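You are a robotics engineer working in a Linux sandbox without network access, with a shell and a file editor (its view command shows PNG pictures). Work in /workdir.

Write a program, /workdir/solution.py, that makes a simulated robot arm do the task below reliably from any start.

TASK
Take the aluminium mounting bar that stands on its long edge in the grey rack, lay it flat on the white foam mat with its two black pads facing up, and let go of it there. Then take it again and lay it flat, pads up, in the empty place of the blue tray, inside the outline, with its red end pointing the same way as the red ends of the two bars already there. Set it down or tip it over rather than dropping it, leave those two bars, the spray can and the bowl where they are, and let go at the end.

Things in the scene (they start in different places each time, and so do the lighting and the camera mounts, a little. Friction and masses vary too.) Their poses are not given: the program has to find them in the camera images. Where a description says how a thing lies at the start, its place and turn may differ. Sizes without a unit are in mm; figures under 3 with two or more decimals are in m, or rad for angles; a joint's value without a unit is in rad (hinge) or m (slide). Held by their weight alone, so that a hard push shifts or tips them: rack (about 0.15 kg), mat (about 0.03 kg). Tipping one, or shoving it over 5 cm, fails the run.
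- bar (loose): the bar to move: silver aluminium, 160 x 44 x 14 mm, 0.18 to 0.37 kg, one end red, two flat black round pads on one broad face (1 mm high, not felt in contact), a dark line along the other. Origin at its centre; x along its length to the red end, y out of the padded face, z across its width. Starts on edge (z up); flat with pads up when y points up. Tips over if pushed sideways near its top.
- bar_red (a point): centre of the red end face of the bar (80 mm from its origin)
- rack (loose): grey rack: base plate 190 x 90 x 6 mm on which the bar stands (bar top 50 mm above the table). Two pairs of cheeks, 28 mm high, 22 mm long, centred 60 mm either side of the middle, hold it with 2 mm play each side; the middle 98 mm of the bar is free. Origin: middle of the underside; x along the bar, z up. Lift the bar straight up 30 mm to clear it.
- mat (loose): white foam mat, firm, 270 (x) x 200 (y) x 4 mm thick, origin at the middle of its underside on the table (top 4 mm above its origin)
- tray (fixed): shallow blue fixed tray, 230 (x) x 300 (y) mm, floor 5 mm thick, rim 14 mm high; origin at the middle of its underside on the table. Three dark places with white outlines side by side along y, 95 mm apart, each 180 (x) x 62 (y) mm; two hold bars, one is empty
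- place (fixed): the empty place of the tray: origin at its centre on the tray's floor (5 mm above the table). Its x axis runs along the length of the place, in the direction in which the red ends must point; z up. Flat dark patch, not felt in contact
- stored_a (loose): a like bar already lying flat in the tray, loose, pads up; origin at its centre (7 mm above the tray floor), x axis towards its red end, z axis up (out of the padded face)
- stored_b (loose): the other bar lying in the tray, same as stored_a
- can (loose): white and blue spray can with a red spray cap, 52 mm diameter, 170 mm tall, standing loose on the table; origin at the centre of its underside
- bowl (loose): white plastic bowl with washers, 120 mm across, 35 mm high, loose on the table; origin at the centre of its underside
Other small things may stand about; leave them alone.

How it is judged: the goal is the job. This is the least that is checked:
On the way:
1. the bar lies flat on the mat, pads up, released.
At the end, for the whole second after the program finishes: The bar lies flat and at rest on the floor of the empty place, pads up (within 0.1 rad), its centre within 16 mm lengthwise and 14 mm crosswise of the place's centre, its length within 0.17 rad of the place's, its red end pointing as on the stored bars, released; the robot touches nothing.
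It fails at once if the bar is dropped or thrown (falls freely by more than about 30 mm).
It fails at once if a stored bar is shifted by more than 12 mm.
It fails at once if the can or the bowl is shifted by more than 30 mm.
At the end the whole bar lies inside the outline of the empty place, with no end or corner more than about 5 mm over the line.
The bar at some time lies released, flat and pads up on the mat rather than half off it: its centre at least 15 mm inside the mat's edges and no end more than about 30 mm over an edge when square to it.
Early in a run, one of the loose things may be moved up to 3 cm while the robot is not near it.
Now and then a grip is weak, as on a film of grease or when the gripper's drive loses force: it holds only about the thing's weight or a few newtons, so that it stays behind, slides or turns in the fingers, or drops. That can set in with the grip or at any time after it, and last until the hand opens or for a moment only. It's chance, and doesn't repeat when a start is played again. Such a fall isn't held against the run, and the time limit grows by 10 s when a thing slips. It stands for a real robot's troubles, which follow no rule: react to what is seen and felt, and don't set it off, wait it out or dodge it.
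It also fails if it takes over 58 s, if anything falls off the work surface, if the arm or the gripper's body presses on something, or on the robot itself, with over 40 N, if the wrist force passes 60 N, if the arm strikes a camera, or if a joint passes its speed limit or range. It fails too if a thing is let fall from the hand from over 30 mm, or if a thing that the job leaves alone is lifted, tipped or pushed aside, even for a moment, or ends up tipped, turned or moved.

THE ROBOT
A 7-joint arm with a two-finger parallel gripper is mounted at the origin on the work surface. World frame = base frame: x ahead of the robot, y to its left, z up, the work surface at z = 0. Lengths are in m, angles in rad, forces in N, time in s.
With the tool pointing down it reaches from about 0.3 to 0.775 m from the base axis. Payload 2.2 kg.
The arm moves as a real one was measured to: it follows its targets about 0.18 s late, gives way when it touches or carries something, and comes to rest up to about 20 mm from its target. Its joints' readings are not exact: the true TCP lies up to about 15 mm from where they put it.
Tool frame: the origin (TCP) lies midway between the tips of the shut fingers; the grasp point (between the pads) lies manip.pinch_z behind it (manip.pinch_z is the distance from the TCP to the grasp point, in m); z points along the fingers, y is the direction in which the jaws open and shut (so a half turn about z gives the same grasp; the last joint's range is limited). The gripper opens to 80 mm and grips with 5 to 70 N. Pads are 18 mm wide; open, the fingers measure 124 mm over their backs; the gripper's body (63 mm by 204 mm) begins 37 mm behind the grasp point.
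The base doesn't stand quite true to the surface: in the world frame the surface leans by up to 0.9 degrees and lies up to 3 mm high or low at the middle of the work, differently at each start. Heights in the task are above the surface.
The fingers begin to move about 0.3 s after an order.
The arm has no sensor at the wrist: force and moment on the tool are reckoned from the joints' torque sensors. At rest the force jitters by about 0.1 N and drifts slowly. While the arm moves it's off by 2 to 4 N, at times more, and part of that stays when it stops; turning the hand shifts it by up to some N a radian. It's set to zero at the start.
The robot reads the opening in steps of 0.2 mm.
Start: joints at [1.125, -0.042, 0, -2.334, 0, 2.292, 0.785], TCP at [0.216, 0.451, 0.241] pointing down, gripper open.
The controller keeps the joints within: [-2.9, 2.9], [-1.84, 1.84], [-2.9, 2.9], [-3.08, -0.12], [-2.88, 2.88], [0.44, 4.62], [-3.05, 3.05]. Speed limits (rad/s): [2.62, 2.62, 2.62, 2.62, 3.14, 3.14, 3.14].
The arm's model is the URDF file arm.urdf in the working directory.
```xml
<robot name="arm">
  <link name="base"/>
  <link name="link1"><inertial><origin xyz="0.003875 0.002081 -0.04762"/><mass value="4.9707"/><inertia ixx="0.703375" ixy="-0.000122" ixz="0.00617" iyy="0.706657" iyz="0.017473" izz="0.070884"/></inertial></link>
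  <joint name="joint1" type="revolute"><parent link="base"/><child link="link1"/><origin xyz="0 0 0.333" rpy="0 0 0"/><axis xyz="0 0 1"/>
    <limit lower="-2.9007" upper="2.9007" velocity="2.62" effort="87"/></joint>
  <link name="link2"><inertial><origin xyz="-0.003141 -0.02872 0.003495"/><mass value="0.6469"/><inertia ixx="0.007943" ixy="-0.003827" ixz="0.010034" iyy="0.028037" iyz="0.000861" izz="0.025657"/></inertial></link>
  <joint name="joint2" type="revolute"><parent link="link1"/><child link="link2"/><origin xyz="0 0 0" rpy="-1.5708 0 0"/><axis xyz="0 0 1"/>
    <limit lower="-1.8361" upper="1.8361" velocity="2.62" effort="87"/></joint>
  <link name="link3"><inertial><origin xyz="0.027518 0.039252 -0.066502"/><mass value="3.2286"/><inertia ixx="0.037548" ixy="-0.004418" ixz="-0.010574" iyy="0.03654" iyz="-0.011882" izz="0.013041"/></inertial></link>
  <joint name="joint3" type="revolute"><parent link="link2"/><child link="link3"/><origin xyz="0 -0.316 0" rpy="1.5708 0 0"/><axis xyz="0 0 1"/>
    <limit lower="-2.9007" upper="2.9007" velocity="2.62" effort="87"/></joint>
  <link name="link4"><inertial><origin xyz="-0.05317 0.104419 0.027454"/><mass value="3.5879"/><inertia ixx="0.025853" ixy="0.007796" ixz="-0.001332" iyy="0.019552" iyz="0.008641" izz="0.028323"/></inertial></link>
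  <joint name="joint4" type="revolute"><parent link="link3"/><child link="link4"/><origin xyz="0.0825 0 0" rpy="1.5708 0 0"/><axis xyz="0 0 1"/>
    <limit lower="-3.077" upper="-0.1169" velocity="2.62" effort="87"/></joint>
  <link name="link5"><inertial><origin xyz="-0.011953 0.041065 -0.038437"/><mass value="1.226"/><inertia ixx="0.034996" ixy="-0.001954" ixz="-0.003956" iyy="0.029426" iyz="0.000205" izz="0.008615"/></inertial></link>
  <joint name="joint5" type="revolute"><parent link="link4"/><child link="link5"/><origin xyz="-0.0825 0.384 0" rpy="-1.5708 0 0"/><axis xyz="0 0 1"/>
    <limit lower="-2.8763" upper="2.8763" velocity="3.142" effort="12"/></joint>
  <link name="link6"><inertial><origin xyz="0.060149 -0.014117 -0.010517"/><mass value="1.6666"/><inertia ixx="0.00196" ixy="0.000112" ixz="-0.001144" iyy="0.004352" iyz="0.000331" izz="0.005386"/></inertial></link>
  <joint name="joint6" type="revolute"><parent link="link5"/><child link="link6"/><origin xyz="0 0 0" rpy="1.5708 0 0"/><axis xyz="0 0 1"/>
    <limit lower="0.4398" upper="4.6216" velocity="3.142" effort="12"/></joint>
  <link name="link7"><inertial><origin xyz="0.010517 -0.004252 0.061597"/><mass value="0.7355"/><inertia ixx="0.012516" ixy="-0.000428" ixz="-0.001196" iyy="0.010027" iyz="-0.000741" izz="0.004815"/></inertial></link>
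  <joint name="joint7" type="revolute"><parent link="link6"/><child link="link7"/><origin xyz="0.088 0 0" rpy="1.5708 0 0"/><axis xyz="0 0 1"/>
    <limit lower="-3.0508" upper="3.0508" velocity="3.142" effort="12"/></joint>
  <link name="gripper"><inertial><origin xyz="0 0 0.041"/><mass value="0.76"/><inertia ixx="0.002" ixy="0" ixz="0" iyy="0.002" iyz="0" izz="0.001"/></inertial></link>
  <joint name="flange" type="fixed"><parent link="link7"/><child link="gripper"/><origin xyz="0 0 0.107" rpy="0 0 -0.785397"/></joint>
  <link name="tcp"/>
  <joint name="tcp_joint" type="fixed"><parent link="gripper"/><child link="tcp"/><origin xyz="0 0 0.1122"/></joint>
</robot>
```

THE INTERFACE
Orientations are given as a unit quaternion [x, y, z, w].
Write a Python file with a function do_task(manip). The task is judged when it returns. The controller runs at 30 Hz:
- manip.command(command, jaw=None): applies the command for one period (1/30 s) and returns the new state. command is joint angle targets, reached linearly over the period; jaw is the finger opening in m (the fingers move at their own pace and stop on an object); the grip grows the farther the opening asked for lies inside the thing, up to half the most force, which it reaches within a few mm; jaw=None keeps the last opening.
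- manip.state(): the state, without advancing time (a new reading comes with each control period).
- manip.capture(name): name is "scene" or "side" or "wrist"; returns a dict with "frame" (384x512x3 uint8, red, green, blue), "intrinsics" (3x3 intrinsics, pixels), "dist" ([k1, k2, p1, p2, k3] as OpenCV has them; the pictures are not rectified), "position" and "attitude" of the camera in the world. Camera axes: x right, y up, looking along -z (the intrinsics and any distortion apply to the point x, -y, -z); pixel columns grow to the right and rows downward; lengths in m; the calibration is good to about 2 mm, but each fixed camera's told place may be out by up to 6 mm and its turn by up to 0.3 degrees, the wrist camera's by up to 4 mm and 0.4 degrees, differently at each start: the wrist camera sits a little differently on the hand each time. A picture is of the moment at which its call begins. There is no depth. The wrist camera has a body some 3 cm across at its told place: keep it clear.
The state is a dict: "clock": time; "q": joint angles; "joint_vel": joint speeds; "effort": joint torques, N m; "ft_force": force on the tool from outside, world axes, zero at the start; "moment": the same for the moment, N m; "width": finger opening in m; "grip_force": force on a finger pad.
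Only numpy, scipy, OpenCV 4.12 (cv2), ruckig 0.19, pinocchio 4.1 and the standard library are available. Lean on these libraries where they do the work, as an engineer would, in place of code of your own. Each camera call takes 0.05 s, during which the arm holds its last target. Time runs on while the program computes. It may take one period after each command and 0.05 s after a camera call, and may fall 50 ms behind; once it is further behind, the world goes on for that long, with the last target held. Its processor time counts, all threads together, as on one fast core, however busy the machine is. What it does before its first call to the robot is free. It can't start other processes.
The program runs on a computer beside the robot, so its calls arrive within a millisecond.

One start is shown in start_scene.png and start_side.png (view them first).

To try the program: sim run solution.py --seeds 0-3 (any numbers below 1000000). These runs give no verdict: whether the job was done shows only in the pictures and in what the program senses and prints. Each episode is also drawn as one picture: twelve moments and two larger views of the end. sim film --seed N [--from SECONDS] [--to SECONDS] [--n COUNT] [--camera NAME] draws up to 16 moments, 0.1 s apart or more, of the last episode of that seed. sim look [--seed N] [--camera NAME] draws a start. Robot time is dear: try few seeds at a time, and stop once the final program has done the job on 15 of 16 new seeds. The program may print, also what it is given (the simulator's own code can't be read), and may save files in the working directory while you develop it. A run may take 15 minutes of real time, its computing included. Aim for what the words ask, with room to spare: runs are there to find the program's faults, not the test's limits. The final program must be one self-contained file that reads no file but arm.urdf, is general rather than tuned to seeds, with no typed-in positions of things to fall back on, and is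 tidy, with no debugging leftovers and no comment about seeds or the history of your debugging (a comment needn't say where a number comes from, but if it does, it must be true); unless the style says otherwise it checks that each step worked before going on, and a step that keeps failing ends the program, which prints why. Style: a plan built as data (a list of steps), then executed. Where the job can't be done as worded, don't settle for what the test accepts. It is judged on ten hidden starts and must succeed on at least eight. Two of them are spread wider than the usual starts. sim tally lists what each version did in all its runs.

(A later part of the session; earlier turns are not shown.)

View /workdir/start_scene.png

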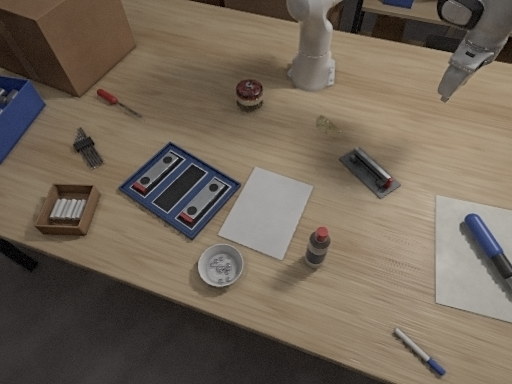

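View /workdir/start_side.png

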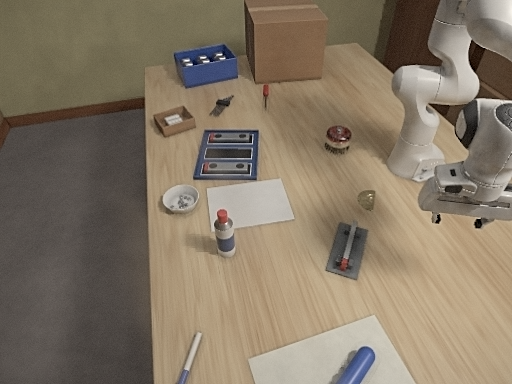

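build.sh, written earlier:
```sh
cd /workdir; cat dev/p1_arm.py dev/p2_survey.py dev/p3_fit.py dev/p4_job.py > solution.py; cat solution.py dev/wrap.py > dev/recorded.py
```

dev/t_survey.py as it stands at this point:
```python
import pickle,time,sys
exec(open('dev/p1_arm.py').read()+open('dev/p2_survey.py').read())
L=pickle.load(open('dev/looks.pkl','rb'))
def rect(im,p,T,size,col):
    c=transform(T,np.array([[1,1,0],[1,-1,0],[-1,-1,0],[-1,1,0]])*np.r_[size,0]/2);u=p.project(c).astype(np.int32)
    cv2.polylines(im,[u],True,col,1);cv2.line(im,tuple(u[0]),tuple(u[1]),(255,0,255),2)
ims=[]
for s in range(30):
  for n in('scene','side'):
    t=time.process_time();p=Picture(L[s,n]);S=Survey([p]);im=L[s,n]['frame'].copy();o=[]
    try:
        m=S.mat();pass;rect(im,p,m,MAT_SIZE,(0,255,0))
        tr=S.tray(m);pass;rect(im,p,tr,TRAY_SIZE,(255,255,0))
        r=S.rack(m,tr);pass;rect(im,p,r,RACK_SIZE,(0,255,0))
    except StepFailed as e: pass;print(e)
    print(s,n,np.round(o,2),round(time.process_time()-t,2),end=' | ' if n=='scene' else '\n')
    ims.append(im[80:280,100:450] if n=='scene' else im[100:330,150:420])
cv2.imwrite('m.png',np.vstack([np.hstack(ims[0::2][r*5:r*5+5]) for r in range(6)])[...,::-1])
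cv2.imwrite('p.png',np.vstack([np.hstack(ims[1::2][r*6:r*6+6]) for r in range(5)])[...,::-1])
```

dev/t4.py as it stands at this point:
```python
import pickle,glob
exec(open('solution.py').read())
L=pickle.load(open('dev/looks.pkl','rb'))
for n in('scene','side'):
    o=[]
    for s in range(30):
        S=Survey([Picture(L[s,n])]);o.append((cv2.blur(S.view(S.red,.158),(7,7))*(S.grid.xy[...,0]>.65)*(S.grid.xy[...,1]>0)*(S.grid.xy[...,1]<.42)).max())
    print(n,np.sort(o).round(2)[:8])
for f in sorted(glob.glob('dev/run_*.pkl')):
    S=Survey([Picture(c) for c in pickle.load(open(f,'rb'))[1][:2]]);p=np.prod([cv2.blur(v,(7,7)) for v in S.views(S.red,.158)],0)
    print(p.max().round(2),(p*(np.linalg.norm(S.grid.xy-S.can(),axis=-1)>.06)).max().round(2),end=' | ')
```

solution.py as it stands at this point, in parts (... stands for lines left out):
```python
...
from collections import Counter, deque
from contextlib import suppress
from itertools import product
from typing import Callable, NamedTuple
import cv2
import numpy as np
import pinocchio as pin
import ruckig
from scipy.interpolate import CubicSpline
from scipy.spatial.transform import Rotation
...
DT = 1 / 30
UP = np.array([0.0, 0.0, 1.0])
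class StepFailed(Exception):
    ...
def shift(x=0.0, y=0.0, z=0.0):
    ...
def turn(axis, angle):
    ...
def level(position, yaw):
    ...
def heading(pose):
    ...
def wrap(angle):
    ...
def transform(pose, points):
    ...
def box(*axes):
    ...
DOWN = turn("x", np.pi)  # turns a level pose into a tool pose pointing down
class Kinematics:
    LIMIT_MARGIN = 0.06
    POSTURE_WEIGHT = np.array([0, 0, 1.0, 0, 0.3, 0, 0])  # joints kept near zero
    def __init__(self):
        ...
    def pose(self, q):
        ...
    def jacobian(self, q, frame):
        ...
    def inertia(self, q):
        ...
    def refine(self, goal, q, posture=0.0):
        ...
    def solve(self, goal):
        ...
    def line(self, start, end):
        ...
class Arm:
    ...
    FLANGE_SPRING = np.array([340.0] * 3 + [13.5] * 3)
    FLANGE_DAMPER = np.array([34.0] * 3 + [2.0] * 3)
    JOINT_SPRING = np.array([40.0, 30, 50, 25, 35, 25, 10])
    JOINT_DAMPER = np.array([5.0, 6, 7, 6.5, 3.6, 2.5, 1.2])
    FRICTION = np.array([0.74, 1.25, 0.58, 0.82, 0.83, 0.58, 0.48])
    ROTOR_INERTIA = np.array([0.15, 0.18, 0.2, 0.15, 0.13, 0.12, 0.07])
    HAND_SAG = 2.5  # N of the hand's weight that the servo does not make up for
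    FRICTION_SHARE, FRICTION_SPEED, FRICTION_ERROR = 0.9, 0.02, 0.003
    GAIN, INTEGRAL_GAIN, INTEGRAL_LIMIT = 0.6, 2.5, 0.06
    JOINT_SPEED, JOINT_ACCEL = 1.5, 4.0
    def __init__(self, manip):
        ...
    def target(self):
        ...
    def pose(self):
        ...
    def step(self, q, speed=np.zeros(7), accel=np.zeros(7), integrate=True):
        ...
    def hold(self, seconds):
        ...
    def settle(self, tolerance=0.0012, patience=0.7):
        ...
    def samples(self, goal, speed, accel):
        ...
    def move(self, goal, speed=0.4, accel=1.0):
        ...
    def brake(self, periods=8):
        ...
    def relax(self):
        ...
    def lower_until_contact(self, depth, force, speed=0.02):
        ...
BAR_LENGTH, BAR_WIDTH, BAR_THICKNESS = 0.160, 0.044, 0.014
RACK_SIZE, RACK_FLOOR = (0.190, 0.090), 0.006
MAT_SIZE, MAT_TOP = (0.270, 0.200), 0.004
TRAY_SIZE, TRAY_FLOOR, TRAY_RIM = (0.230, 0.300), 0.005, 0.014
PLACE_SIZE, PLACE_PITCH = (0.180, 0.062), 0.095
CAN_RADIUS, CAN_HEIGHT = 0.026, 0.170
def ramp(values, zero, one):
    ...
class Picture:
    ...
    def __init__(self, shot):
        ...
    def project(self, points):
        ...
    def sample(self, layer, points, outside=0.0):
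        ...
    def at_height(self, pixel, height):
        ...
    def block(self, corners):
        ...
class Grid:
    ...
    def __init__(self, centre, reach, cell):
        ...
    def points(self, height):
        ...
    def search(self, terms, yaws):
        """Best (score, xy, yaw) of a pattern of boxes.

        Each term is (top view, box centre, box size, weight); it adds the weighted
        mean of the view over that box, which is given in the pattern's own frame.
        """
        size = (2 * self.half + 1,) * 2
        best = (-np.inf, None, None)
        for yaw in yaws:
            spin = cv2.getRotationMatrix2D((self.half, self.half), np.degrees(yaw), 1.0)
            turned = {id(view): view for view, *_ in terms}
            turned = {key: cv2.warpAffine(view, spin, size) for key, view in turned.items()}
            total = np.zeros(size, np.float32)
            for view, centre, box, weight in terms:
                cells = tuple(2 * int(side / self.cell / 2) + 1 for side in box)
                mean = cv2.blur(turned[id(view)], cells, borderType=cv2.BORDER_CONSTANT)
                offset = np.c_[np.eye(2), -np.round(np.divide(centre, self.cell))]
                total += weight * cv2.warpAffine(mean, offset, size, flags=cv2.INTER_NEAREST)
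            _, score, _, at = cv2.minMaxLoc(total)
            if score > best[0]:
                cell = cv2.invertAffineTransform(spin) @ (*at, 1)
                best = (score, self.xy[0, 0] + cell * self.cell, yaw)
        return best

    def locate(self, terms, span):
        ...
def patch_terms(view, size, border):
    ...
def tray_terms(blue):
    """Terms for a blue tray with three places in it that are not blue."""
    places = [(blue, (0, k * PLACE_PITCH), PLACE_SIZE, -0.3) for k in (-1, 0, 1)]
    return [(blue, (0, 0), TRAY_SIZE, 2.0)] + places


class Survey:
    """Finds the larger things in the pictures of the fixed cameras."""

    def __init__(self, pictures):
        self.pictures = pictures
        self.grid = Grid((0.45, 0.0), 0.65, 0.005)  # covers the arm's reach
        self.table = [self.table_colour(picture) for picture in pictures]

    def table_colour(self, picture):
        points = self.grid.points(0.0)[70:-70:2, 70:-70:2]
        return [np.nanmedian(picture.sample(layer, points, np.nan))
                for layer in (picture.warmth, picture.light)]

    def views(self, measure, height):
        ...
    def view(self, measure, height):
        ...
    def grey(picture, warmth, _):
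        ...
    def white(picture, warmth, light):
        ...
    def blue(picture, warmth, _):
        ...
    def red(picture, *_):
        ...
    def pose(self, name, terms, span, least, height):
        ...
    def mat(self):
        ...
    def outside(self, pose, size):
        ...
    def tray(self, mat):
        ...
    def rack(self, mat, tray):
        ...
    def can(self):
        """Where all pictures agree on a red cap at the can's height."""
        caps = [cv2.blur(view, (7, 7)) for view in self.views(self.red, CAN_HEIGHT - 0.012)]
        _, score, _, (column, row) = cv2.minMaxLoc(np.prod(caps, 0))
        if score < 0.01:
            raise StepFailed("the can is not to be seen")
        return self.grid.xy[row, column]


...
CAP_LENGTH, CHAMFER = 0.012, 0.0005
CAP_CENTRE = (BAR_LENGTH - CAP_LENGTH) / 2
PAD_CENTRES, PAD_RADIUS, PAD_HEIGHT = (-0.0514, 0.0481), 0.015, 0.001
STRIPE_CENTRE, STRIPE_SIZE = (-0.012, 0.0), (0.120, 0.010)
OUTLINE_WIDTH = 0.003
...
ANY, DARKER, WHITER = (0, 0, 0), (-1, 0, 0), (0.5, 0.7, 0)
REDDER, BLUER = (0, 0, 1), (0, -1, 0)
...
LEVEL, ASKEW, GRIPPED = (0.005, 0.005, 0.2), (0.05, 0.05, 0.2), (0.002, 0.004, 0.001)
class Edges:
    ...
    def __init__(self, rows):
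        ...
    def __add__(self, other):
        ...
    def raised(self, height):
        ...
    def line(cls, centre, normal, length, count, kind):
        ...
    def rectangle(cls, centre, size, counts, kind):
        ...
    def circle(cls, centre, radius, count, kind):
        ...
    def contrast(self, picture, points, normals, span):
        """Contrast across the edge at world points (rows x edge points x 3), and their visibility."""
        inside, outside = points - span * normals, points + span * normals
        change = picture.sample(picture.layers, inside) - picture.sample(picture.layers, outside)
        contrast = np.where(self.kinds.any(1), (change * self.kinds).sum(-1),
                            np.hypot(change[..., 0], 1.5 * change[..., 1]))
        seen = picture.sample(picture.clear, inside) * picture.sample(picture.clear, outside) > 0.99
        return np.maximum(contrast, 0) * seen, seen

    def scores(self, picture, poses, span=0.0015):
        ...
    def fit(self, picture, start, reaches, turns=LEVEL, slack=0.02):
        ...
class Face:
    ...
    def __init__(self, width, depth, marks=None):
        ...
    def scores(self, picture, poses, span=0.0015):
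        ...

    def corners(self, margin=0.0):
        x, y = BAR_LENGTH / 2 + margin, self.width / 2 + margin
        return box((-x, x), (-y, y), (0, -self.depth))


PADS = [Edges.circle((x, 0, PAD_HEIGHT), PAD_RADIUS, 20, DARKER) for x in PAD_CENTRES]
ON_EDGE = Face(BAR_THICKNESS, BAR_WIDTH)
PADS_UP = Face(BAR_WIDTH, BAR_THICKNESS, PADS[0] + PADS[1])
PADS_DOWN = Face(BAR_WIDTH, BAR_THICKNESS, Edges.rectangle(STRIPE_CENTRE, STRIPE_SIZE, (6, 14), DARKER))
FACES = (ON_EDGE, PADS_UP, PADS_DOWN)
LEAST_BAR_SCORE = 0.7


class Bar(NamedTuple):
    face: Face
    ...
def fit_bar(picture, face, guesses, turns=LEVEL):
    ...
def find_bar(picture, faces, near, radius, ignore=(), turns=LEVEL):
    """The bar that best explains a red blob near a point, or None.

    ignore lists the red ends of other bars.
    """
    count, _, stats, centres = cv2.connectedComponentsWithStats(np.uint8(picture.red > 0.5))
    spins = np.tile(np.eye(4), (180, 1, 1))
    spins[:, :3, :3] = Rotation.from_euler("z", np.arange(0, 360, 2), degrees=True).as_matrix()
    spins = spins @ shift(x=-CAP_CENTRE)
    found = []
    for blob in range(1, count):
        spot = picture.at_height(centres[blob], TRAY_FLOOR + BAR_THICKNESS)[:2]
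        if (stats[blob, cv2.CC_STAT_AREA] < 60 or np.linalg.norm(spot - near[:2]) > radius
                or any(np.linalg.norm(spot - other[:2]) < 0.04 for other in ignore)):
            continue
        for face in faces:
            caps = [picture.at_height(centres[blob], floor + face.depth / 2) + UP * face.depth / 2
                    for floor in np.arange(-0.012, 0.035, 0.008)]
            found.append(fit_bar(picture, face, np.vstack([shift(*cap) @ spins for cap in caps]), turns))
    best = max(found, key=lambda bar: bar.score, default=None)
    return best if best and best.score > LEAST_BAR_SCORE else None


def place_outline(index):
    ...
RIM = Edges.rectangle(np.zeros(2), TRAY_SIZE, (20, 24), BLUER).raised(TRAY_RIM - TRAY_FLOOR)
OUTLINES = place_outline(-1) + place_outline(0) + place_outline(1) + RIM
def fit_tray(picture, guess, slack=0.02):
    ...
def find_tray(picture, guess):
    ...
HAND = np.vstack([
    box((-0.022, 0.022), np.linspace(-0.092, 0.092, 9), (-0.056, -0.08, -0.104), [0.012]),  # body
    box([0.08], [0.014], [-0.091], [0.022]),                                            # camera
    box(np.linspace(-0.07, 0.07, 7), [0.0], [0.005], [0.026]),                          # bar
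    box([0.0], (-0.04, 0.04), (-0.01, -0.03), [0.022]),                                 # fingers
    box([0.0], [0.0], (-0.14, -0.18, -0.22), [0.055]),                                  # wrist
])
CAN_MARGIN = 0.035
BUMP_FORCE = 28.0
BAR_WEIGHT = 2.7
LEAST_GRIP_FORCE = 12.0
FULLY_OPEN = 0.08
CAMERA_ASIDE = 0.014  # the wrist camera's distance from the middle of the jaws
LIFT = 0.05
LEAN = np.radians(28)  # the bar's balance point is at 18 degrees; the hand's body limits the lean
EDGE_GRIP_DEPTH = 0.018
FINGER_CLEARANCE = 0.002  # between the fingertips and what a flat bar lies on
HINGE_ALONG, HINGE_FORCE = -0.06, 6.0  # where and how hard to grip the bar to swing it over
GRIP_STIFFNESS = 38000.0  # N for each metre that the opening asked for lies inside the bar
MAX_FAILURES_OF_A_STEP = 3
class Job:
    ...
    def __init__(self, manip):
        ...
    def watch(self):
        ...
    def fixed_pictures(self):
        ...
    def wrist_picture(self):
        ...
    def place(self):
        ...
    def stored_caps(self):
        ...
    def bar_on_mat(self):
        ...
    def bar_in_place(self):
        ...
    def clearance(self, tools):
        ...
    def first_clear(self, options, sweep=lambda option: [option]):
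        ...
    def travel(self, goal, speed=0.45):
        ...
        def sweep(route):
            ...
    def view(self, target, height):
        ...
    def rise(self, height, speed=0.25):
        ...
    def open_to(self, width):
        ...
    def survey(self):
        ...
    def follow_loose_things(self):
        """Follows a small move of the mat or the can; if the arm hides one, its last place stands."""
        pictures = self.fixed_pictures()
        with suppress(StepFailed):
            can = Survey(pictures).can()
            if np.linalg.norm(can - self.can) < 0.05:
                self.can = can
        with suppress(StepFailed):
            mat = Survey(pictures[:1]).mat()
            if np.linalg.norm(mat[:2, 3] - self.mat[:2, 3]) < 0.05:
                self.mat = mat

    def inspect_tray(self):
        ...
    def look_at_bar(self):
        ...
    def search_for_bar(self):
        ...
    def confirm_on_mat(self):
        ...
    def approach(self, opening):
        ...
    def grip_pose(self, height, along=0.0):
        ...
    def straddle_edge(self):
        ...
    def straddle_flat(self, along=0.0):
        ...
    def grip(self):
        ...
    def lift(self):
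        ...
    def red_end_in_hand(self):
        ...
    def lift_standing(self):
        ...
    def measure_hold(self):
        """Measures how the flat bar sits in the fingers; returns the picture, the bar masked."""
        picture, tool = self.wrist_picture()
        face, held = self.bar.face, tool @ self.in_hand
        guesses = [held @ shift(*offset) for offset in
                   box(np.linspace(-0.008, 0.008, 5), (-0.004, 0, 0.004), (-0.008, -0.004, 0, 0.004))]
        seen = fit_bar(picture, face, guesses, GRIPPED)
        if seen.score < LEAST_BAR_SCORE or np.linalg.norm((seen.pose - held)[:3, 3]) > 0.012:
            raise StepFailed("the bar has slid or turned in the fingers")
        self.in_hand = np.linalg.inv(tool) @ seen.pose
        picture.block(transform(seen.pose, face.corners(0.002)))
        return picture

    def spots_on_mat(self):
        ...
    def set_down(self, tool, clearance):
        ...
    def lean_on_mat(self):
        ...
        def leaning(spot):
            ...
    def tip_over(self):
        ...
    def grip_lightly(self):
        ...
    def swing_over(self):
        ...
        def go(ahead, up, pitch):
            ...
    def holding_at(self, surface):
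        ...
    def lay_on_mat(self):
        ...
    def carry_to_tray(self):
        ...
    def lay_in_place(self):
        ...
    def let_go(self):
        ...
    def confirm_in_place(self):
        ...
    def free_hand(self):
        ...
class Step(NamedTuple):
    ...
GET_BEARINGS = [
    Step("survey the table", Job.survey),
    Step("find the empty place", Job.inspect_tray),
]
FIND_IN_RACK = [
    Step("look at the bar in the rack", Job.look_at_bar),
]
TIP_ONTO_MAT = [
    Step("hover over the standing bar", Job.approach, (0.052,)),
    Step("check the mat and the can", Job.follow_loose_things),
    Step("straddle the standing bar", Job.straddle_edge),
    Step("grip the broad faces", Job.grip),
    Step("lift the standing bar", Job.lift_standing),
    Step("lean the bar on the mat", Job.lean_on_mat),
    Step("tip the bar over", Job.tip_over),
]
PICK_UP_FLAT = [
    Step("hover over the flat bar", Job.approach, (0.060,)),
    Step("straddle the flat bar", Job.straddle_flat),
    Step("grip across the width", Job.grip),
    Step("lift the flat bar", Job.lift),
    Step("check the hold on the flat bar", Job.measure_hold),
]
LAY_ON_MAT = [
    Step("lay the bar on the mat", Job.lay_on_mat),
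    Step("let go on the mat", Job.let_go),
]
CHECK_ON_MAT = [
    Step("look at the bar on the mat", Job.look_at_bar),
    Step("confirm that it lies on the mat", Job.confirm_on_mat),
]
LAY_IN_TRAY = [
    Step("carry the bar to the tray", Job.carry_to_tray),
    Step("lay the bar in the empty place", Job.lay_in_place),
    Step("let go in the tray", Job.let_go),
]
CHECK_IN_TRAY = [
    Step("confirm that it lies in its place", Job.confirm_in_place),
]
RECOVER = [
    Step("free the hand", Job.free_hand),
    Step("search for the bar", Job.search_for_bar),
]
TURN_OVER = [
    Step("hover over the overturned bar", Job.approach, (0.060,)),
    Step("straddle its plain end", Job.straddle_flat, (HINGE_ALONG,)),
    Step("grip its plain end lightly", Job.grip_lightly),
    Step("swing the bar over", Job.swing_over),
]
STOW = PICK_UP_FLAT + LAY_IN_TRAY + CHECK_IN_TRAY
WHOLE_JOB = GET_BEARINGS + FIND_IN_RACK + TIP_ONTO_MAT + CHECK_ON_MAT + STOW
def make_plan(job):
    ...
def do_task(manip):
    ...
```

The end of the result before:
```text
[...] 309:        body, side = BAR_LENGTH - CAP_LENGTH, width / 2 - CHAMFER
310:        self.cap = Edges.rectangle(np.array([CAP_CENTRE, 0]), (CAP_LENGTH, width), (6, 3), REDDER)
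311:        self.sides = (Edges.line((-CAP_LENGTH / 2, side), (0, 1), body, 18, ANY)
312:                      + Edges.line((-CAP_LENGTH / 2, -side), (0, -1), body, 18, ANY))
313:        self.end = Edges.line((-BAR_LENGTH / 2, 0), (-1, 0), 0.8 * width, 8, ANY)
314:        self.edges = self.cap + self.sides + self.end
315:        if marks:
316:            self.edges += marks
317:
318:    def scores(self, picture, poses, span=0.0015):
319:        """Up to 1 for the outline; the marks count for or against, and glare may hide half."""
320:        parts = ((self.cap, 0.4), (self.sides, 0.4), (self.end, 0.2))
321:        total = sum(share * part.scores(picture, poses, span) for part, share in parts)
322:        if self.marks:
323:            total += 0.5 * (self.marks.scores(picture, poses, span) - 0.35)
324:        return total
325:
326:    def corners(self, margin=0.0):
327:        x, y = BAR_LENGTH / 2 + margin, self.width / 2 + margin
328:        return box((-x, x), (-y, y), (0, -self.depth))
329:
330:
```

```bash
cd /workdir; python3 - <<'E'
s=open('dev/p2_survey.py').read()
s=s.replace('''        points = self.grid.points(0.0)[70:-70:2, 70:-70:2]
''','''        """The usual warmth and light over a patch that is mostly bare table."""
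        points = Grid(self.CENTRE, 0.42, 0.01).points(0.0)
''').replace('''        self.grid = Grid((0.45, 0.0), 0.65, 0.005)  # covers the arm's reach''','''        self.grid = Grid(self.CENTRE, 0.65, 0.005)''').replace('''fixed cameras."""

''','''fixed cameras."""

    CENTRE = (0.45, 0.0)  # of the searched area, which covers the reach ahead of the arm

''')
s=s.replace('''        """Where all pictures agree on a red cap at the can's height."""
        caps = [cv2.blur(view, (7, 7)) for view in self.views(self.red, CAN_HEIGHT - 0.012)]
''','''        """Where all pictures agree on a small red spot at the height of the can's cap."""
        caps = [np.maximum(cv2.blur(view, (7, 7)) - cv2.blur(view, (17, 17)), 0)
                for view in self.views(self.red, CAN_HEIGHT - 0.012)]
''').replace("if score < 0.01","if score < 0.02")
s=s.replace("for view, centre, box, weight","for view, centre, sides, weight").replace("for side in box)","for side in sides)")
open('dev/p2_survey.py','w').write(s)
s=open('dev/p3_fit.py').read()
s=s.replace("Contrast across the edge at world points (rows x edge points x 3), and their visibility.","Contrast across the edge at world points (rows x edge points x 3), and which show.")
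s=s.replace("PADS_DOWN = Face(BAR_WIDTH, BAR_THICKNESS, Edges.rectangle(STRIPE_CENTRE, STRIPE_SIZE, (6, 14), DARKER))","PADS_DOWN = Face(BAR_WIDTH, BAR_THICKNESS, STRIPE)").replace("ON_EDGE = Face","STRIPE = Edges.rectangle(STRIPE_CENTRE, STRIPE_SIZE, (6, 14), DARKER)\nON_EDGE = Face")
s=s.replace("            found.append(fit_bar(picture, face, np.vstack([shift(*cap) @ spins for cap in caps]), turns))","            guesses = np.vstack([shift(*cap) @ spins for cap in caps])\n            found.append(fit_bar(picture, face, guesses, turns))")
open('dev/p3_fit.py','w').write(s)
s=open('dev/p4_job.py').read()
s=s.replace("Follows a small move of the mat or the can; if the arm hides one, its last place stands.","Follows a small move of the mat or the can; a hidden one keeps its last place.")
s=s.replace('''        guesses = [held @ shift(*offset) for offset in
                   box(np.linspace(-0.008, 0.008, 5), (-0.004, 0, 0.004), (-0.008, -0.004, 0, 0.004))]
''','''        offsets = 0.004 * box(range(-2, 3), range(-1, 2), range(-2, 2))
        guesses = [held @ shift(*offset) for offset in offsets]
''')
open('dev/p4_job.py','w').write(s)
E
sh dev/build.sh; cat > dev/t4.py <<'E'
import pickle,glob
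exec(open('solution.py').read())
for f in sorted(glob.glob('dev/run_*.pkl')):
    S=Survey([Picture(c) for c in pickle.load(open(f,'rb'))[1][:2]]);p=np.prod([np.maximum(cv2.blur(v,(7,7))-cv2.blur(v,(17,17)),0) for v in S.views(S.red,.158)],0)
    o=p*(np.linalg.norm(S.grid.xy-S.can(),axis=-1)>.06);print(p.max().round(2),o.max().round(2),S.grid.xy.reshape(-1,2)[o.argmax()].round(2),end=' | ')
L=pickle.load(open('dev/looks.pkl','rb'));sc=[];ol=Grid.locate
def loc(s,*a):
    r=ol(s,*a);sc.append(r[0]);return r
Grid.locate=loc;d=[]
for s in range(30):
    r=[]
    for n in('scene','side'):
        S=Survey([Picture(L[s,n])]);m=S.mat();t=S.tray(m);k=S.rack(m,t);r.append([m,t,k])
    d.append([np.linalg.norm((a-b)[:2,3]) for a,b in zip(*r)]+[abs(wrap(heading(r[0][2])-heading(r[1][2])))])
print('\nmin scores',np.reshape(sc,(-1,3)).min(0),'max disagreement',np.max(d,0))
E
python3 dev/t4.py; sed -n '/^# -* the job/,$p' solution.py
```

```text
0.31 0.0 [ 0.28 -0.1 ] | 0.32 0.0 [ 0.28 -0.1 ] | 0.32 0.01 [ 0.29 -0.1 ] | 0.32 0.0 [ 0.3  -0.08] | 0.37 0.0 [-0.2  -0.65] | 0.4 0.01 [ 0.29 -0.1 ] | 0.39 0.01 [ 0.55 -0.1 ] | 0.37 0.0 [-0.1   0.11] | 0.26 0.0 [ 0.29 -0.1 ] | 0.25 0.0 [ 0.3  -0.08] | 0.26 0.01 [ 0.29 -0.09] | 0.29 0.02 [ 0.29 -0.1 ] | 0.29 0.02 [ 0.29 -0.1 ] | 0.38 0.01 [ 0.29 -0.09] | 0.38 0.01 [ 0.29 -0.09] | 0.38 0.01 [ 0.29 -0.09] | 0.22 0.0 [ 0.29 -0.1 ] | 0.38 0.03 [ 0.28 -0.1 ] | 
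min scores [0.67352158 0.67787582 0.88317895] max disagreement [0.05503864 0.09439352 0.0834763  0.06981317]
# ---------------------------------------------------------------- the job

# Spheres (x, y, z, radius in the tool frame) that cover the hand and what it holds.
HAND = np.vstack([
    box((-0.022, 0.022), np.linspace(-0.092, 0.092, 9), (-0.056, -0.08, -0.104), [0.012]),  # body
    box([0.08], [0.014], [-0.091], [0.022]),                                            # camera
    box(np.linspace(-0.07, 0.07, 7), [0.0], [0.005], [0.026]),                          # bar
    box([0.0], (-0.04, 0.04), (-0.01, -0.03), [0.022]),                                 # fingers
    box([0.0], [0.0], (-0.14, -0.18, -0.22), [0.055]),                                  # wrist
])
CAN_MARGIN = 0.035
BUMP_FORCE = 28.0
BAR_WEIGHT = 2.7
LEAST_GRIP_FORCE = 12.0
FULLY_OPEN = 0.08
CAMERA_ASIDE = 0.014  # the wrist camera's distance from the middle of the jaws
LIFT = 0.05
LEAN = np.radians(28)  # the bar's balance point is at 18 degrees; the hand's body limits the lean
EDGE_GRIP_DEPTH = 0.018
FINGER_CLEARANCE = 0.002  # between the fingertips and what a flat bar lies on
HINGE_ALONG, HINGE_FORCE = -0.06, 6.0  # where and how hard to grip the bar to swing it over
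GRIP_STIFFNESS = 38000.0  # N for each metre that the opening asked for lies inside the bar
MAX_FAILURES_OF_A_STEP = 3


class Job:
    """What is known about the scene, and the actions that the plan's steps name."""

    def __init__(self, manip):
        self.manip = manip
        self.arm = Arm(manip)
        self.arm.watch = self.watch
        self.guarded = True
        self.mat = self.tray = self.can = None
        self.empty = None      # index of the tray's empty place
        self.bar = None        # the bar as last seen, or as expected
        self.in_hand = None    # pose of the bar's face in the tool frame, while it is held
        self.rested_on_mat = False

    # -- senses

    def watch(self):
        if not self.guarded:
            return
        if min(np.linalg.norm(force) for force in list(self.arm.forces)[-2:]) > BUMP_FORCE:
            raise StepFailed("the hand ran into something")
        if self.in_hand is not None and self.arm.state["width"] < self.bar.face.width - 0.004:
            raise StepFailed("the bar slipped out of the fingers")

    def fixed_pictures(self):
        return [Picture(self.manip.capture(name)) for name in ("scene", "side")]

    def wrist_picture(self):
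        """A picture taken at rest, with the fingers masked, and the tool's pose."""
        self.arm.settle()
        tool = self.arm.pose()
        picture = Picture(self.manip.capture("wrist"))
        gap = self.arm.state["width"] / 2
        for side in (-1, 1):
            finger = box((-0.014, 0.014), side * (gap + np.array([-0.003, 0.025])), (0.004, -0.04))
            picture.block(transform(tool, finger))
        return picture, tool

    def place(self):
        return self.tray @ shift(y=self.empty * PLACE_PITCH)

    def stored_caps(self):
        return [transform(self.tray, (CAP_CENTRE, k * PLACE_PITCH, 0))
                for k in (-1, 0, 1) if k != self.empty]

    def bar_on_mat(self):
        """Whether the bar lies flat, pads up and wholly on the mat."""
        corners = transform(np.linalg.inv(self.mat) @ self.bar.pose, PADS_UP.corners())
        return (self.bar.face is PADS_UP and self.bar.pose[2, 2] > np.cos(0.12)
                and (np.abs(corners[:, :2]) < np.divide(MAT_SIZE, 2)).all())

    def bar_in_place(self):
        """Whether the bar lies flat, pads up, the right way round and inside the outline."""
        pose = np.linalg.inv(self.place()) @ self.bar.pose
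        corners = transform(pose, PADS_UP.corners())
        return (self.bar.face is PADS_UP and pose[2, 2] > np.cos(0.12) and abs(heading(pose)) < 0.1
                and (np.abs(corners[:, :2]) < np.divide(PLACE_SIZE, 2)).all())

    # -- getting about

    def clearance(self, tools):
        """The least distance between the can and the hand at any of the tool poses."""
        centres = np.array([transform(tool, HAND[:, :3]) for tool in tools])
        beside = np.linalg.norm(centres[..., :2] - self.can, axis=-1) - CAN_RADIUS
        above = centres[..., 2] - CAN_HEIGHT
        return (np.hypot(np.maximum(beside, 0), np.maximum(above, 0)) - HAND[:, 3]).min()

    def first_clear(self, options, sweep=lambda option: [option]):
        """The first reachable option that keeps clear of the can, or else the clearest.

        sweep gives the tool poses that an option takes the hand through.
        """
        best, most = None, 0.0
        for option in options:
            tools = sweep(option)
            if not tools or self.arm.kin.solve(tools[-1]) is None:
                continue
            room = self.clearance(tools)
            if room > CAN_MARGIN:
                return option
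            if room > most + 0.002:
                best, most = option, room
        if best is None:
            raise StepFailed("there is no way within reach that keeps clear of the can")
        return best

    def travel(self, goal, speed=0.45):
        """Moves to a pose: straight if the can allows it, else around it or over it."""
        kin = self.arm.kin
        start = kin.pose(self.arm.target)

        def sweep(route):
            postures = [self.arm.target] + [kin.solve(tool) for tool in route]
            if any(q is None for q in postures):
                return []
            return [kin.pose(q) for a, b in zip(postures, postures[1:])
                    for q in kin.line(a, b)(np.linspace(0, 1, 20))]

        middle = (start[:3, 3] + goal[:3, 3]) / 2
        away = np.r_[middle[:2] - self.can, 0] / np.linalg.norm(middle[:2] - self.can)
        around = [[shift(*(middle + distance * away - tool[:3, 3])) @ tool, goal]
                  for distance in (0.05, 0.10) for tool in (start, goal)]
        over = [shift(z=max(0, CAN_HEIGHT + 0.08 - tool[2, 3])) @ tool for tool in (start, goal)]
        for tool in self.first_clear([[goal], *around, over + [goal]], sweep):
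            self.arm.move(tool, speed)

    def view(self, target, height):
        """Takes the wrist camera over a pose, with the picture's top along its x axis."""
        above = level(target[:3, 3], heading(target))
        self.arm.jaw = FULLY_OPEN
        self.travel(self.first_clear(above @ shift(ahead, CAMERA_ASIDE, height + extra) @ DOWN
                                     for extra in (0, 0.04, 0.10) for ahead in (0.025, 0, -0.04)))
        return self.wrist_picture()[0]

    def rise(self, height, speed=0.25):
        self.arm.move(shift(z=height) @ self.arm.kin.pose(self.arm.target), speed)

    def open_to(self, width):
        self.in_hand, self.arm.payload, self.arm.jaw = None, 0.0, width
        for _ in range(round(1.5 / DT)):
            self.arm.hold(DT)
            if self.arm.state["width"] > width - 0.002:
                return
        raise StepFailed("the fingers do not open")

    # -- the steps

    def survey(self):
        survey = Survey(self.fixed_pictures())
        self.mat = survey.mat()
        self.tray = survey.tray(self.mat)
        self.can = survey.can()
        self.bar = Bar(ON_EDGE, survey.rack(self.mat, self.tray) @ shift(z=BAR_WIDTH), 0.0)

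    def follow_loose_things(self):
        """Follows a small move of the mat or the can; a hidden one keeps its last place."""
        pictures = self.fixed_pictures()
        with suppress(StepFailed):
            can = Survey(pictures).can()
            if np.linalg.norm(can - self.can) < 0.05:
                self.can = can
        with suppress(StepFailed):
            mat = Survey(pictures[:1]).mat()
            if np.linalg.norm(mat[:2, 3] - self.mat[:2, 3]) < 0.05:
                self.mat = mat

    def inspect_tray(self):
        """Looks at the tray from above, with the wrist turned the more comfortable way."""
        outward = np.arctan2(self.tray[1, 3], self.tray[0, 3])
        if abs(wrap(heading(self.tray) - outward)) > np.pi / 2:
            self.tray = self.tray @ turn("z", np.pi)
        self.tray, self.empty = find_tray(self.view(self.tray, 0.2), self.tray)

    def look_at_bar(self):
        """Finds the bar about where, and lying as, it is expected."""
        face, pose, _ = self.bar
        faces = (ON_EDGE,) if face is ON_EDGE else FACES
        seen = find_bar(self.view(pose, 0.125), faces, pose[:3, 3], 0.15, self.stored_caps())
        if seen is None or seen.face is not face:
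            raise StepFailed("the bar does not lie as expected")
        self.bar = seen

    def search_for_bar(self):
        """Finds the bar, lying any way, around where it was last known to be."""
        last = self.bar.pose[:3, 3]
        outward = level((*last[:2], 0), np.arctan2(last[1], last[0]))
        for height in (0.24, 0.36):
            seen = find_bar(self.view(outward, height), FACES, last, 0.35, self.stored_caps())
            if seen:
                closer = find_bar(self.view(seen.pose, 0.125), FACES, seen.pose[:3, 3], 0.12,
                                  self.stored_caps(), ASKEW)
                if closer:
                    self.bar = closer
                    self.rested_on_mat |= self.bar_on_mat()
                    return
        raise StepFailed("the bar is not to be seen")

    def confirm_on_mat(self):
        if not self.bar_on_mat():
            raise StepFailed("the bar does not lie flat on the mat")
        self.rested_on_mat = True

    def approach(self, opening):
        """Hovers over the bar and takes a close look at it."""
        face, pose, _ = self.bar
        self.arm.jaw = opening
        aside = CAMERA_ASIDE if face is ON_EDGE else 0.0  # so that only the narrow face shows
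        self.travel(level(pose[:3, 3], heading(pose)) @ shift(0.006, aside, 0.045) @ DOWN)
        picture, _ = self.wrist_picture()
        guesses = [pose @ shift(*offset) for offset in box(*[(-0.004, 0, 0.004)] * 3)]
        seen = fit_bar(picture, face, guesses)
        if seen.score < LEAST_BAR_SCORE:
            raise StepFailed("the bar is not under the hand")
        self.bar = seen

    def grip_pose(self, height, along=0.0):
        pose = self.bar.pose
        return level(pose[:3, 3], heading(pose)) @ shift(along, 0, height) @ DOWN

    def straddle_edge(self):
        self.arm.move(self.grip_pose(0.015), 0.2)
        self.arm.move(self.grip_pose(-EDGE_GRIP_DEPTH), 0.08, 0.4)
        self.arm.settle()

    def straddle_flat(self, along=0.0):
        """Feels for the surface beside the bar and stops the fingertips just above it."""
        self.arm.move(self.grip_pose(0.004, along), 0.15, 0.6)
        self.arm.hold(0.2)
        if self.arm.lower_until_contact(BAR_THICKNESS + 0.014, force=4.0):
            if self.arm.pose()[2, 3] > self.bar.pose[2, 3] - 0.005:
                raise StepFailed("the fingers landed on something")
            self.rise(FINGER_CLEARANCE)
        else:  # the bar is propped up on something
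            self.arm.move(self.grip_pose(FINGER_CLEARANCE - BAR_THICKNESS, along))

    def grip(self):
        self.arm.jaw = 0.0
        widths = deque(maxlen=4)
        for _ in range(round(1.5 / DT)):
            self.arm.hold(DT)
            widths.append(self.arm.state["width"])
            firm = self.arm.state["grip_force"] > LEAST_GRIP_FORCE
            if firm and np.ptp(widths) < 0.0005:
                break
        if abs(widths[-1] - self.bar.face.width) > 0.003:
            raise StepFailed(f"the fingers closed to {widths[-1] * 1000:.0f} mm, not on the bar")
        if not firm:
            raise StepFailed("the grip is too weak")
        depth = EDGE_GRIP_DEPTH if self.bar.face is ON_EDGE else BAR_THICKNESS - FINGER_CLEARANCE
        self.in_hand = DOWN @ shift(z=depth)

    def lift(self):
        self.arm.payload = BAR_WEIGHT
        self.rise(LIFT, speed=0.12)

    def red_end_in_hand(self):
        """How red the picture is around the place where the held bar's red end belongs."""
        picture, tool = self.wrist_picture()
        window = box(CAP_CENTRE + np.linspace(-0.014, 0.014, 29), np.linspace(-0.02, 0.02, 41), [0])
        return picture.sample(picture.red, transform(tool @ self.in_hand, window)[None]).ravel()

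    def lift_standing(self):
        """Lifts the bar and checks that its red end has kept its place in the picture."""
        before = self.red_end_in_hand()
        self.lift()
        after = self.red_end_in_hand()
        if before @ after < 0.7 * np.linalg.norm(before) * np.linalg.norm(after) + 1:
            raise StepFailed("the bar has slid or turned in the fingers")

    def measure_hold(self):
        """Measures how the flat bar sits in the fingers; returns the picture, the bar masked."""
        picture, tool = self.wrist_picture()
        face, held = self.bar.face, tool @ self.in_hand
        offsets = 0.004 * box(range(-2, 3), range(-1, 2), range(-2, 2))
        guesses = [held @ shift(*offset) for offset in offsets]
        seen = fit_bar(picture, face, guesses, GRIPPED)
        if seen.score < LEAST_BAR_SCORE or np.linalg.norm((seen.pose - held)[:3, 3]) > 0.012:
            raise StepFailed("the bar has slid or turned in the fingers")
        self.in_hand = np.linalg.inv(tool) @ seen.pose
        picture.block(transform(seen.pose, face.corners(0.002)))
        return picture

    def spots_on_mat(self):
        """Level poses on the mat for the bar to lie at, in order of preference."""
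        ways = sorted((self.mat, self.mat @ turn("z", np.pi)),
                      key=lambda way: abs(wrap(heading(way) - heading(self.tray))))
        return [way @ shift(x, y) for way in ways
                for y in (0.012, -0.012, 0.03) for x in (0, -0.02, 0.02)]

    def set_down(self, tool, clearance):
        """From above a pose, lowers the held bar until it is felt to stand."""
        self.arm.move(shift(z=clearance) @ tool, 0.15, 0.6)
        self.arm.hold(0.2)
        if not self.arm.lower_until_contact(clearance + 0.025, force=7.0):
            raise StepFailed("nothing was felt under the bar")

    def lean_on_mat(self):
        """Stands the bar on the mat, leaning past its balance point with the pads upwards."""
        def leaning(spot):
            pivot = spot @ shift(y=BAR_WIDTH / 2) @ turn("x", LEAN)
            return pivot @ shift(0, BAR_THICKNESS / 2, BAR_WIDTH - EDGE_GRIP_DEPTH) @ DOWN

        spot = self.first_clear(self.spots_on_mat(), lambda spot: [
            spot @ DOWN, spot @ shift(z=0.06) @ DOWN, shift(z=LIFT) @ leaning(spot), leaning(spot)])
        self.travel(shift(z=LIFT + 0.005) @ leaning(spot), speed=0.35)
        self.set_down(leaning(spot), 0.02)
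        self.bar = self.bar._replace(pose=spot @ shift(z=BAR_THICKNESS))

    def tip_over(self):
        """The bar follows the lower finger down, and that finger is then drawn out sideways."""
        self.open_to(0.054)
        self.bar = self.bar._replace(face=PADS_UP)
        sideways = -0.026 * self.bar.pose[:3, 1] + 0.003 * UP
        self.arm.move(shift(*sideways) @ self.arm.kin.pose(self.arm.target), 0.05, 0.4)
        self.rise(0.05)

    def grip_lightly(self):
        """A grip that holds the bar's weight but lets it swing."""
        self.arm.jaw = BAR_WIDTH - HINGE_FORCE / GRIP_STIFFNESS
        self.arm.hold(1.0)
        if not 0.5 < self.arm.state["grip_force"] / HINGE_FORCE < 2:
            raise StepFailed("the light grip did not take")

    def swing_over(self):
        """Raises the gripped end until the bar hangs, then lays it down the other way."""
        start = self.arm.kin.pose(self.arm.target)
        hinge = start @ shift(z=-self.manip.pinch_z) @ DOWN
        length = BAR_LENGTH / 2 - HINGE_ALONG

        def go(ahead, up, pitch):
            pose = hinge @ shift(ahead, 0, up) @ turn("y", np.radians(pitch))
            self.arm.move(pose @ DOWN @ shift(z=self.manip.pinch_z), 0.15, 0.6)
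            if self.arm.state["grip_force"] < HINGE_FORCE / 4:
                raise StepFailed("the bar slipped out of the fingers")

        go(0, length + 0.008, 0)
        go(0, length + 0.008, 35)  # the hinge's friction carries the free end past the vertical
        for angle, pitch in ((25, 35), (50, 20), (80, 0)):
            slope = np.radians(angle)
            go(length * np.sin(slope) - 0.02, (length - 0.012) * np.cos(slope), pitch)
        self.arm.hold(0.2)
        self.arm.lower_until_contact(0.035, force=4.0)

    def holding_at(self, surface):
        """The tool pose that has the held bar lying flat on a surface pose."""
        return surface @ shift(z=BAR_THICKNESS) @ np.linalg.inv(self.in_hand)

    def lay_on_mat(self):
        spot = self.first_clear(self.spots_on_mat(), lambda spot: [self.holding_at(spot)])
        self.travel(shift(z=LIFT) @ self.holding_at(spot), speed=0.3)
        self.set_down(self.holding_at(spot), 0.02)

    def carry_to_tray(self):
        self.travel(self.holding_at(self.place() @ shift(z=LIFT - 0.005)), speed=0.3)

    def lay_in_place(self):
        """Sees the held bar and the outlines in one picture, so the camera's errors cancel."""
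        picture = self.measure_hold()
        with suppress(StepFailed):  # if too little of the tray shows, the earlier look stands
            self.tray = fit_tray(picture, self.tray, slack=0.005)
        self.set_down(self.holding_at(self.place()), 0.01)

    def let_go(self):
        self.bar = self.bar._replace(pose=self.arm.pose() @ self.in_hand)
        self.open_to(BAR_WIDTH + 0.012)
        self.rise(0.05)

    def confirm_in_place(self):
        picture = self.view(self.place(), 0.12)
        self.tray = fit_tray(picture, self.tray)
        seen = find_bar(picture, FACES, self.place()[:3, 3], 0.12, self.stored_caps(), ASKEW)
        if seen:
            self.bar = seen
        if not seen or not self.bar_in_place():
            raise StepFailed("the bar does not lie inside the outline")

    def free_hand(self):
        """Stops, sets down whatever is still held, opens the fingers and goes up."""
        self.guarded = False
        if np.linalg.norm(self.arm.state["ft_force"]) > BUMP_FORCE / 2:
            self.arm.relax()
        self.arm.brake()
        if self.in_hand is not None:
            self.bar = self.bar._replace(pose=self.arm.pose() @ self.in_hand)
            self.arm.hold(0.2)
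            if self.arm.state["width"] > 0.006:
                self.arm.lower_until_contact(self.arm.pose()[2, 3] + 0.015, force=7.0, speed=0.03)
        if self.arm.jaw <= BAR_WIDTH:
            self.open_to(min(max(self.arm.state["width"] + 0.012, 0.03), FULLY_OPEN))
        self.rise(max(0.10 - self.arm.pose()[2, 3], 0.005))
        self.guarded = True


# ---------------------------------------------------------------- the plan

class Step(NamedTuple):
    name: str
    action: Callable
    arguments: tuple = ()


GET_BEARINGS = [
    Step("survey the table", Job.survey),
    Step("find the empty place", Job.inspect_tray),
]
FIND_IN_RACK = [
    Step("look at the bar in the rack", Job.look_at_bar),
]
TIP_ONTO_MAT = [
    Step("hover over the standing bar", Job.approach, (0.052,)),
    Step("check the mat and the can", Job.follow_loose_things),
    Step("straddle the standing bar", Job.straddle_edge),
    Step("grip the broad faces", Job.grip),
    Step("lift the standing bar", Job.lift_standing),
    Step("lean the bar on the mat", Job.lean_on_mat),
    Step("tip the bar over", Job.tip_over),
]
PICK_UP_FLAT = [
    Step("hover over the flat bar", Job.approach, (0.060,)),
    Step("straddle the flat bar", Job.straddle_flat),
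    Step("grip across the width", Job.grip),
    Step("lift the flat bar", Job.lift),
    Step("check the hold on the flat bar", Job.measure_hold),
]
LAY_ON_MAT = [
    Step("lay the bar on the mat", Job.lay_on_mat),
    Step("let go on the mat", Job.let_go),
]
CHECK_ON_MAT = [
    Step("look at the bar on the mat", Job.look_at_bar),
    Step("confirm that it lies on the mat", Job.confirm_on_mat),
]
LAY_IN_TRAY = [
    Step("carry the bar to the tray", Job.carry_to_tray),
    Step("lay the bar in the empty place", Job.lay_in_place),
    Step("let go in the tray", Job.let_go),
]
CHECK_IN_TRAY = [
    Step("confirm that it lies in its place", Job.confirm_in_place),
]
RECOVER = [
    Step("free the hand", Job.free_hand),
    Step("search for the bar", Job.search_for_bar),
]
TURN_OVER = [
    Step("hover over the overturned bar", Job.approach, (0.060,)),
    Step("straddle its plain end", Job.straddle_flat, (HINGE_ALONG,)),
    Step("grip its plain end lightly", Job.grip_lightly),
    Step("swing the bar over", Job.swing_over),
]
STOW = PICK_UP_FLAT + LAY_IN_TRAY + CHECK_IN_TRAY
WHOLE_JOB = GET_BEARINGS + FIND_IN_RACK + TIP_ONTO_MAT + CHECK_ON_MAT + STOW


def make_plan(job):
    """The steps that remain, given how the bar was last seen to lie."""
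    if job.bar.face is ON_EDGE:
        return TIP_ONTO_MAT + CHECK_ON_MAT + STOW
    if job.bar.face is PADS_DOWN:
        return TURN_OVER + RECOVER
    if not job.rested_on_mat:
        return PICK_UP_FLAT + LAY_ON_MAT + CHECK_ON_MAT + STOW
    return CHECK_IN_TRAY if job.bar_in_place() else STOW


def do_task(manip):
    job = Job(manip)
    plan = deque(WHOLE_JOB)
    failures = Counter()
    while plan:
        step = plan.popleft()
        try:
            step.action(job, *step.arguments)
        except StepFailed as reason:
            print(f"{job.arm.state['clock']:.1f} s: '{step.name}' failed: {reason}")
            failures[step.name] += 1
            if failures[step.name] == MAX_FAILURES_OF_A_STEP:
                print(f"Giving up: '{step.name}' keeps failing.")
                return
            plan = deque(WHOLE_JOB if step in GET_BEARINGS else RECOVER)
        else:
            if step is RECOVER[-1]:
                plan = deque(make_plan(job))
    print(f"{job.arm.state['clock']:.1f} s: the bar lies in its place.")
```

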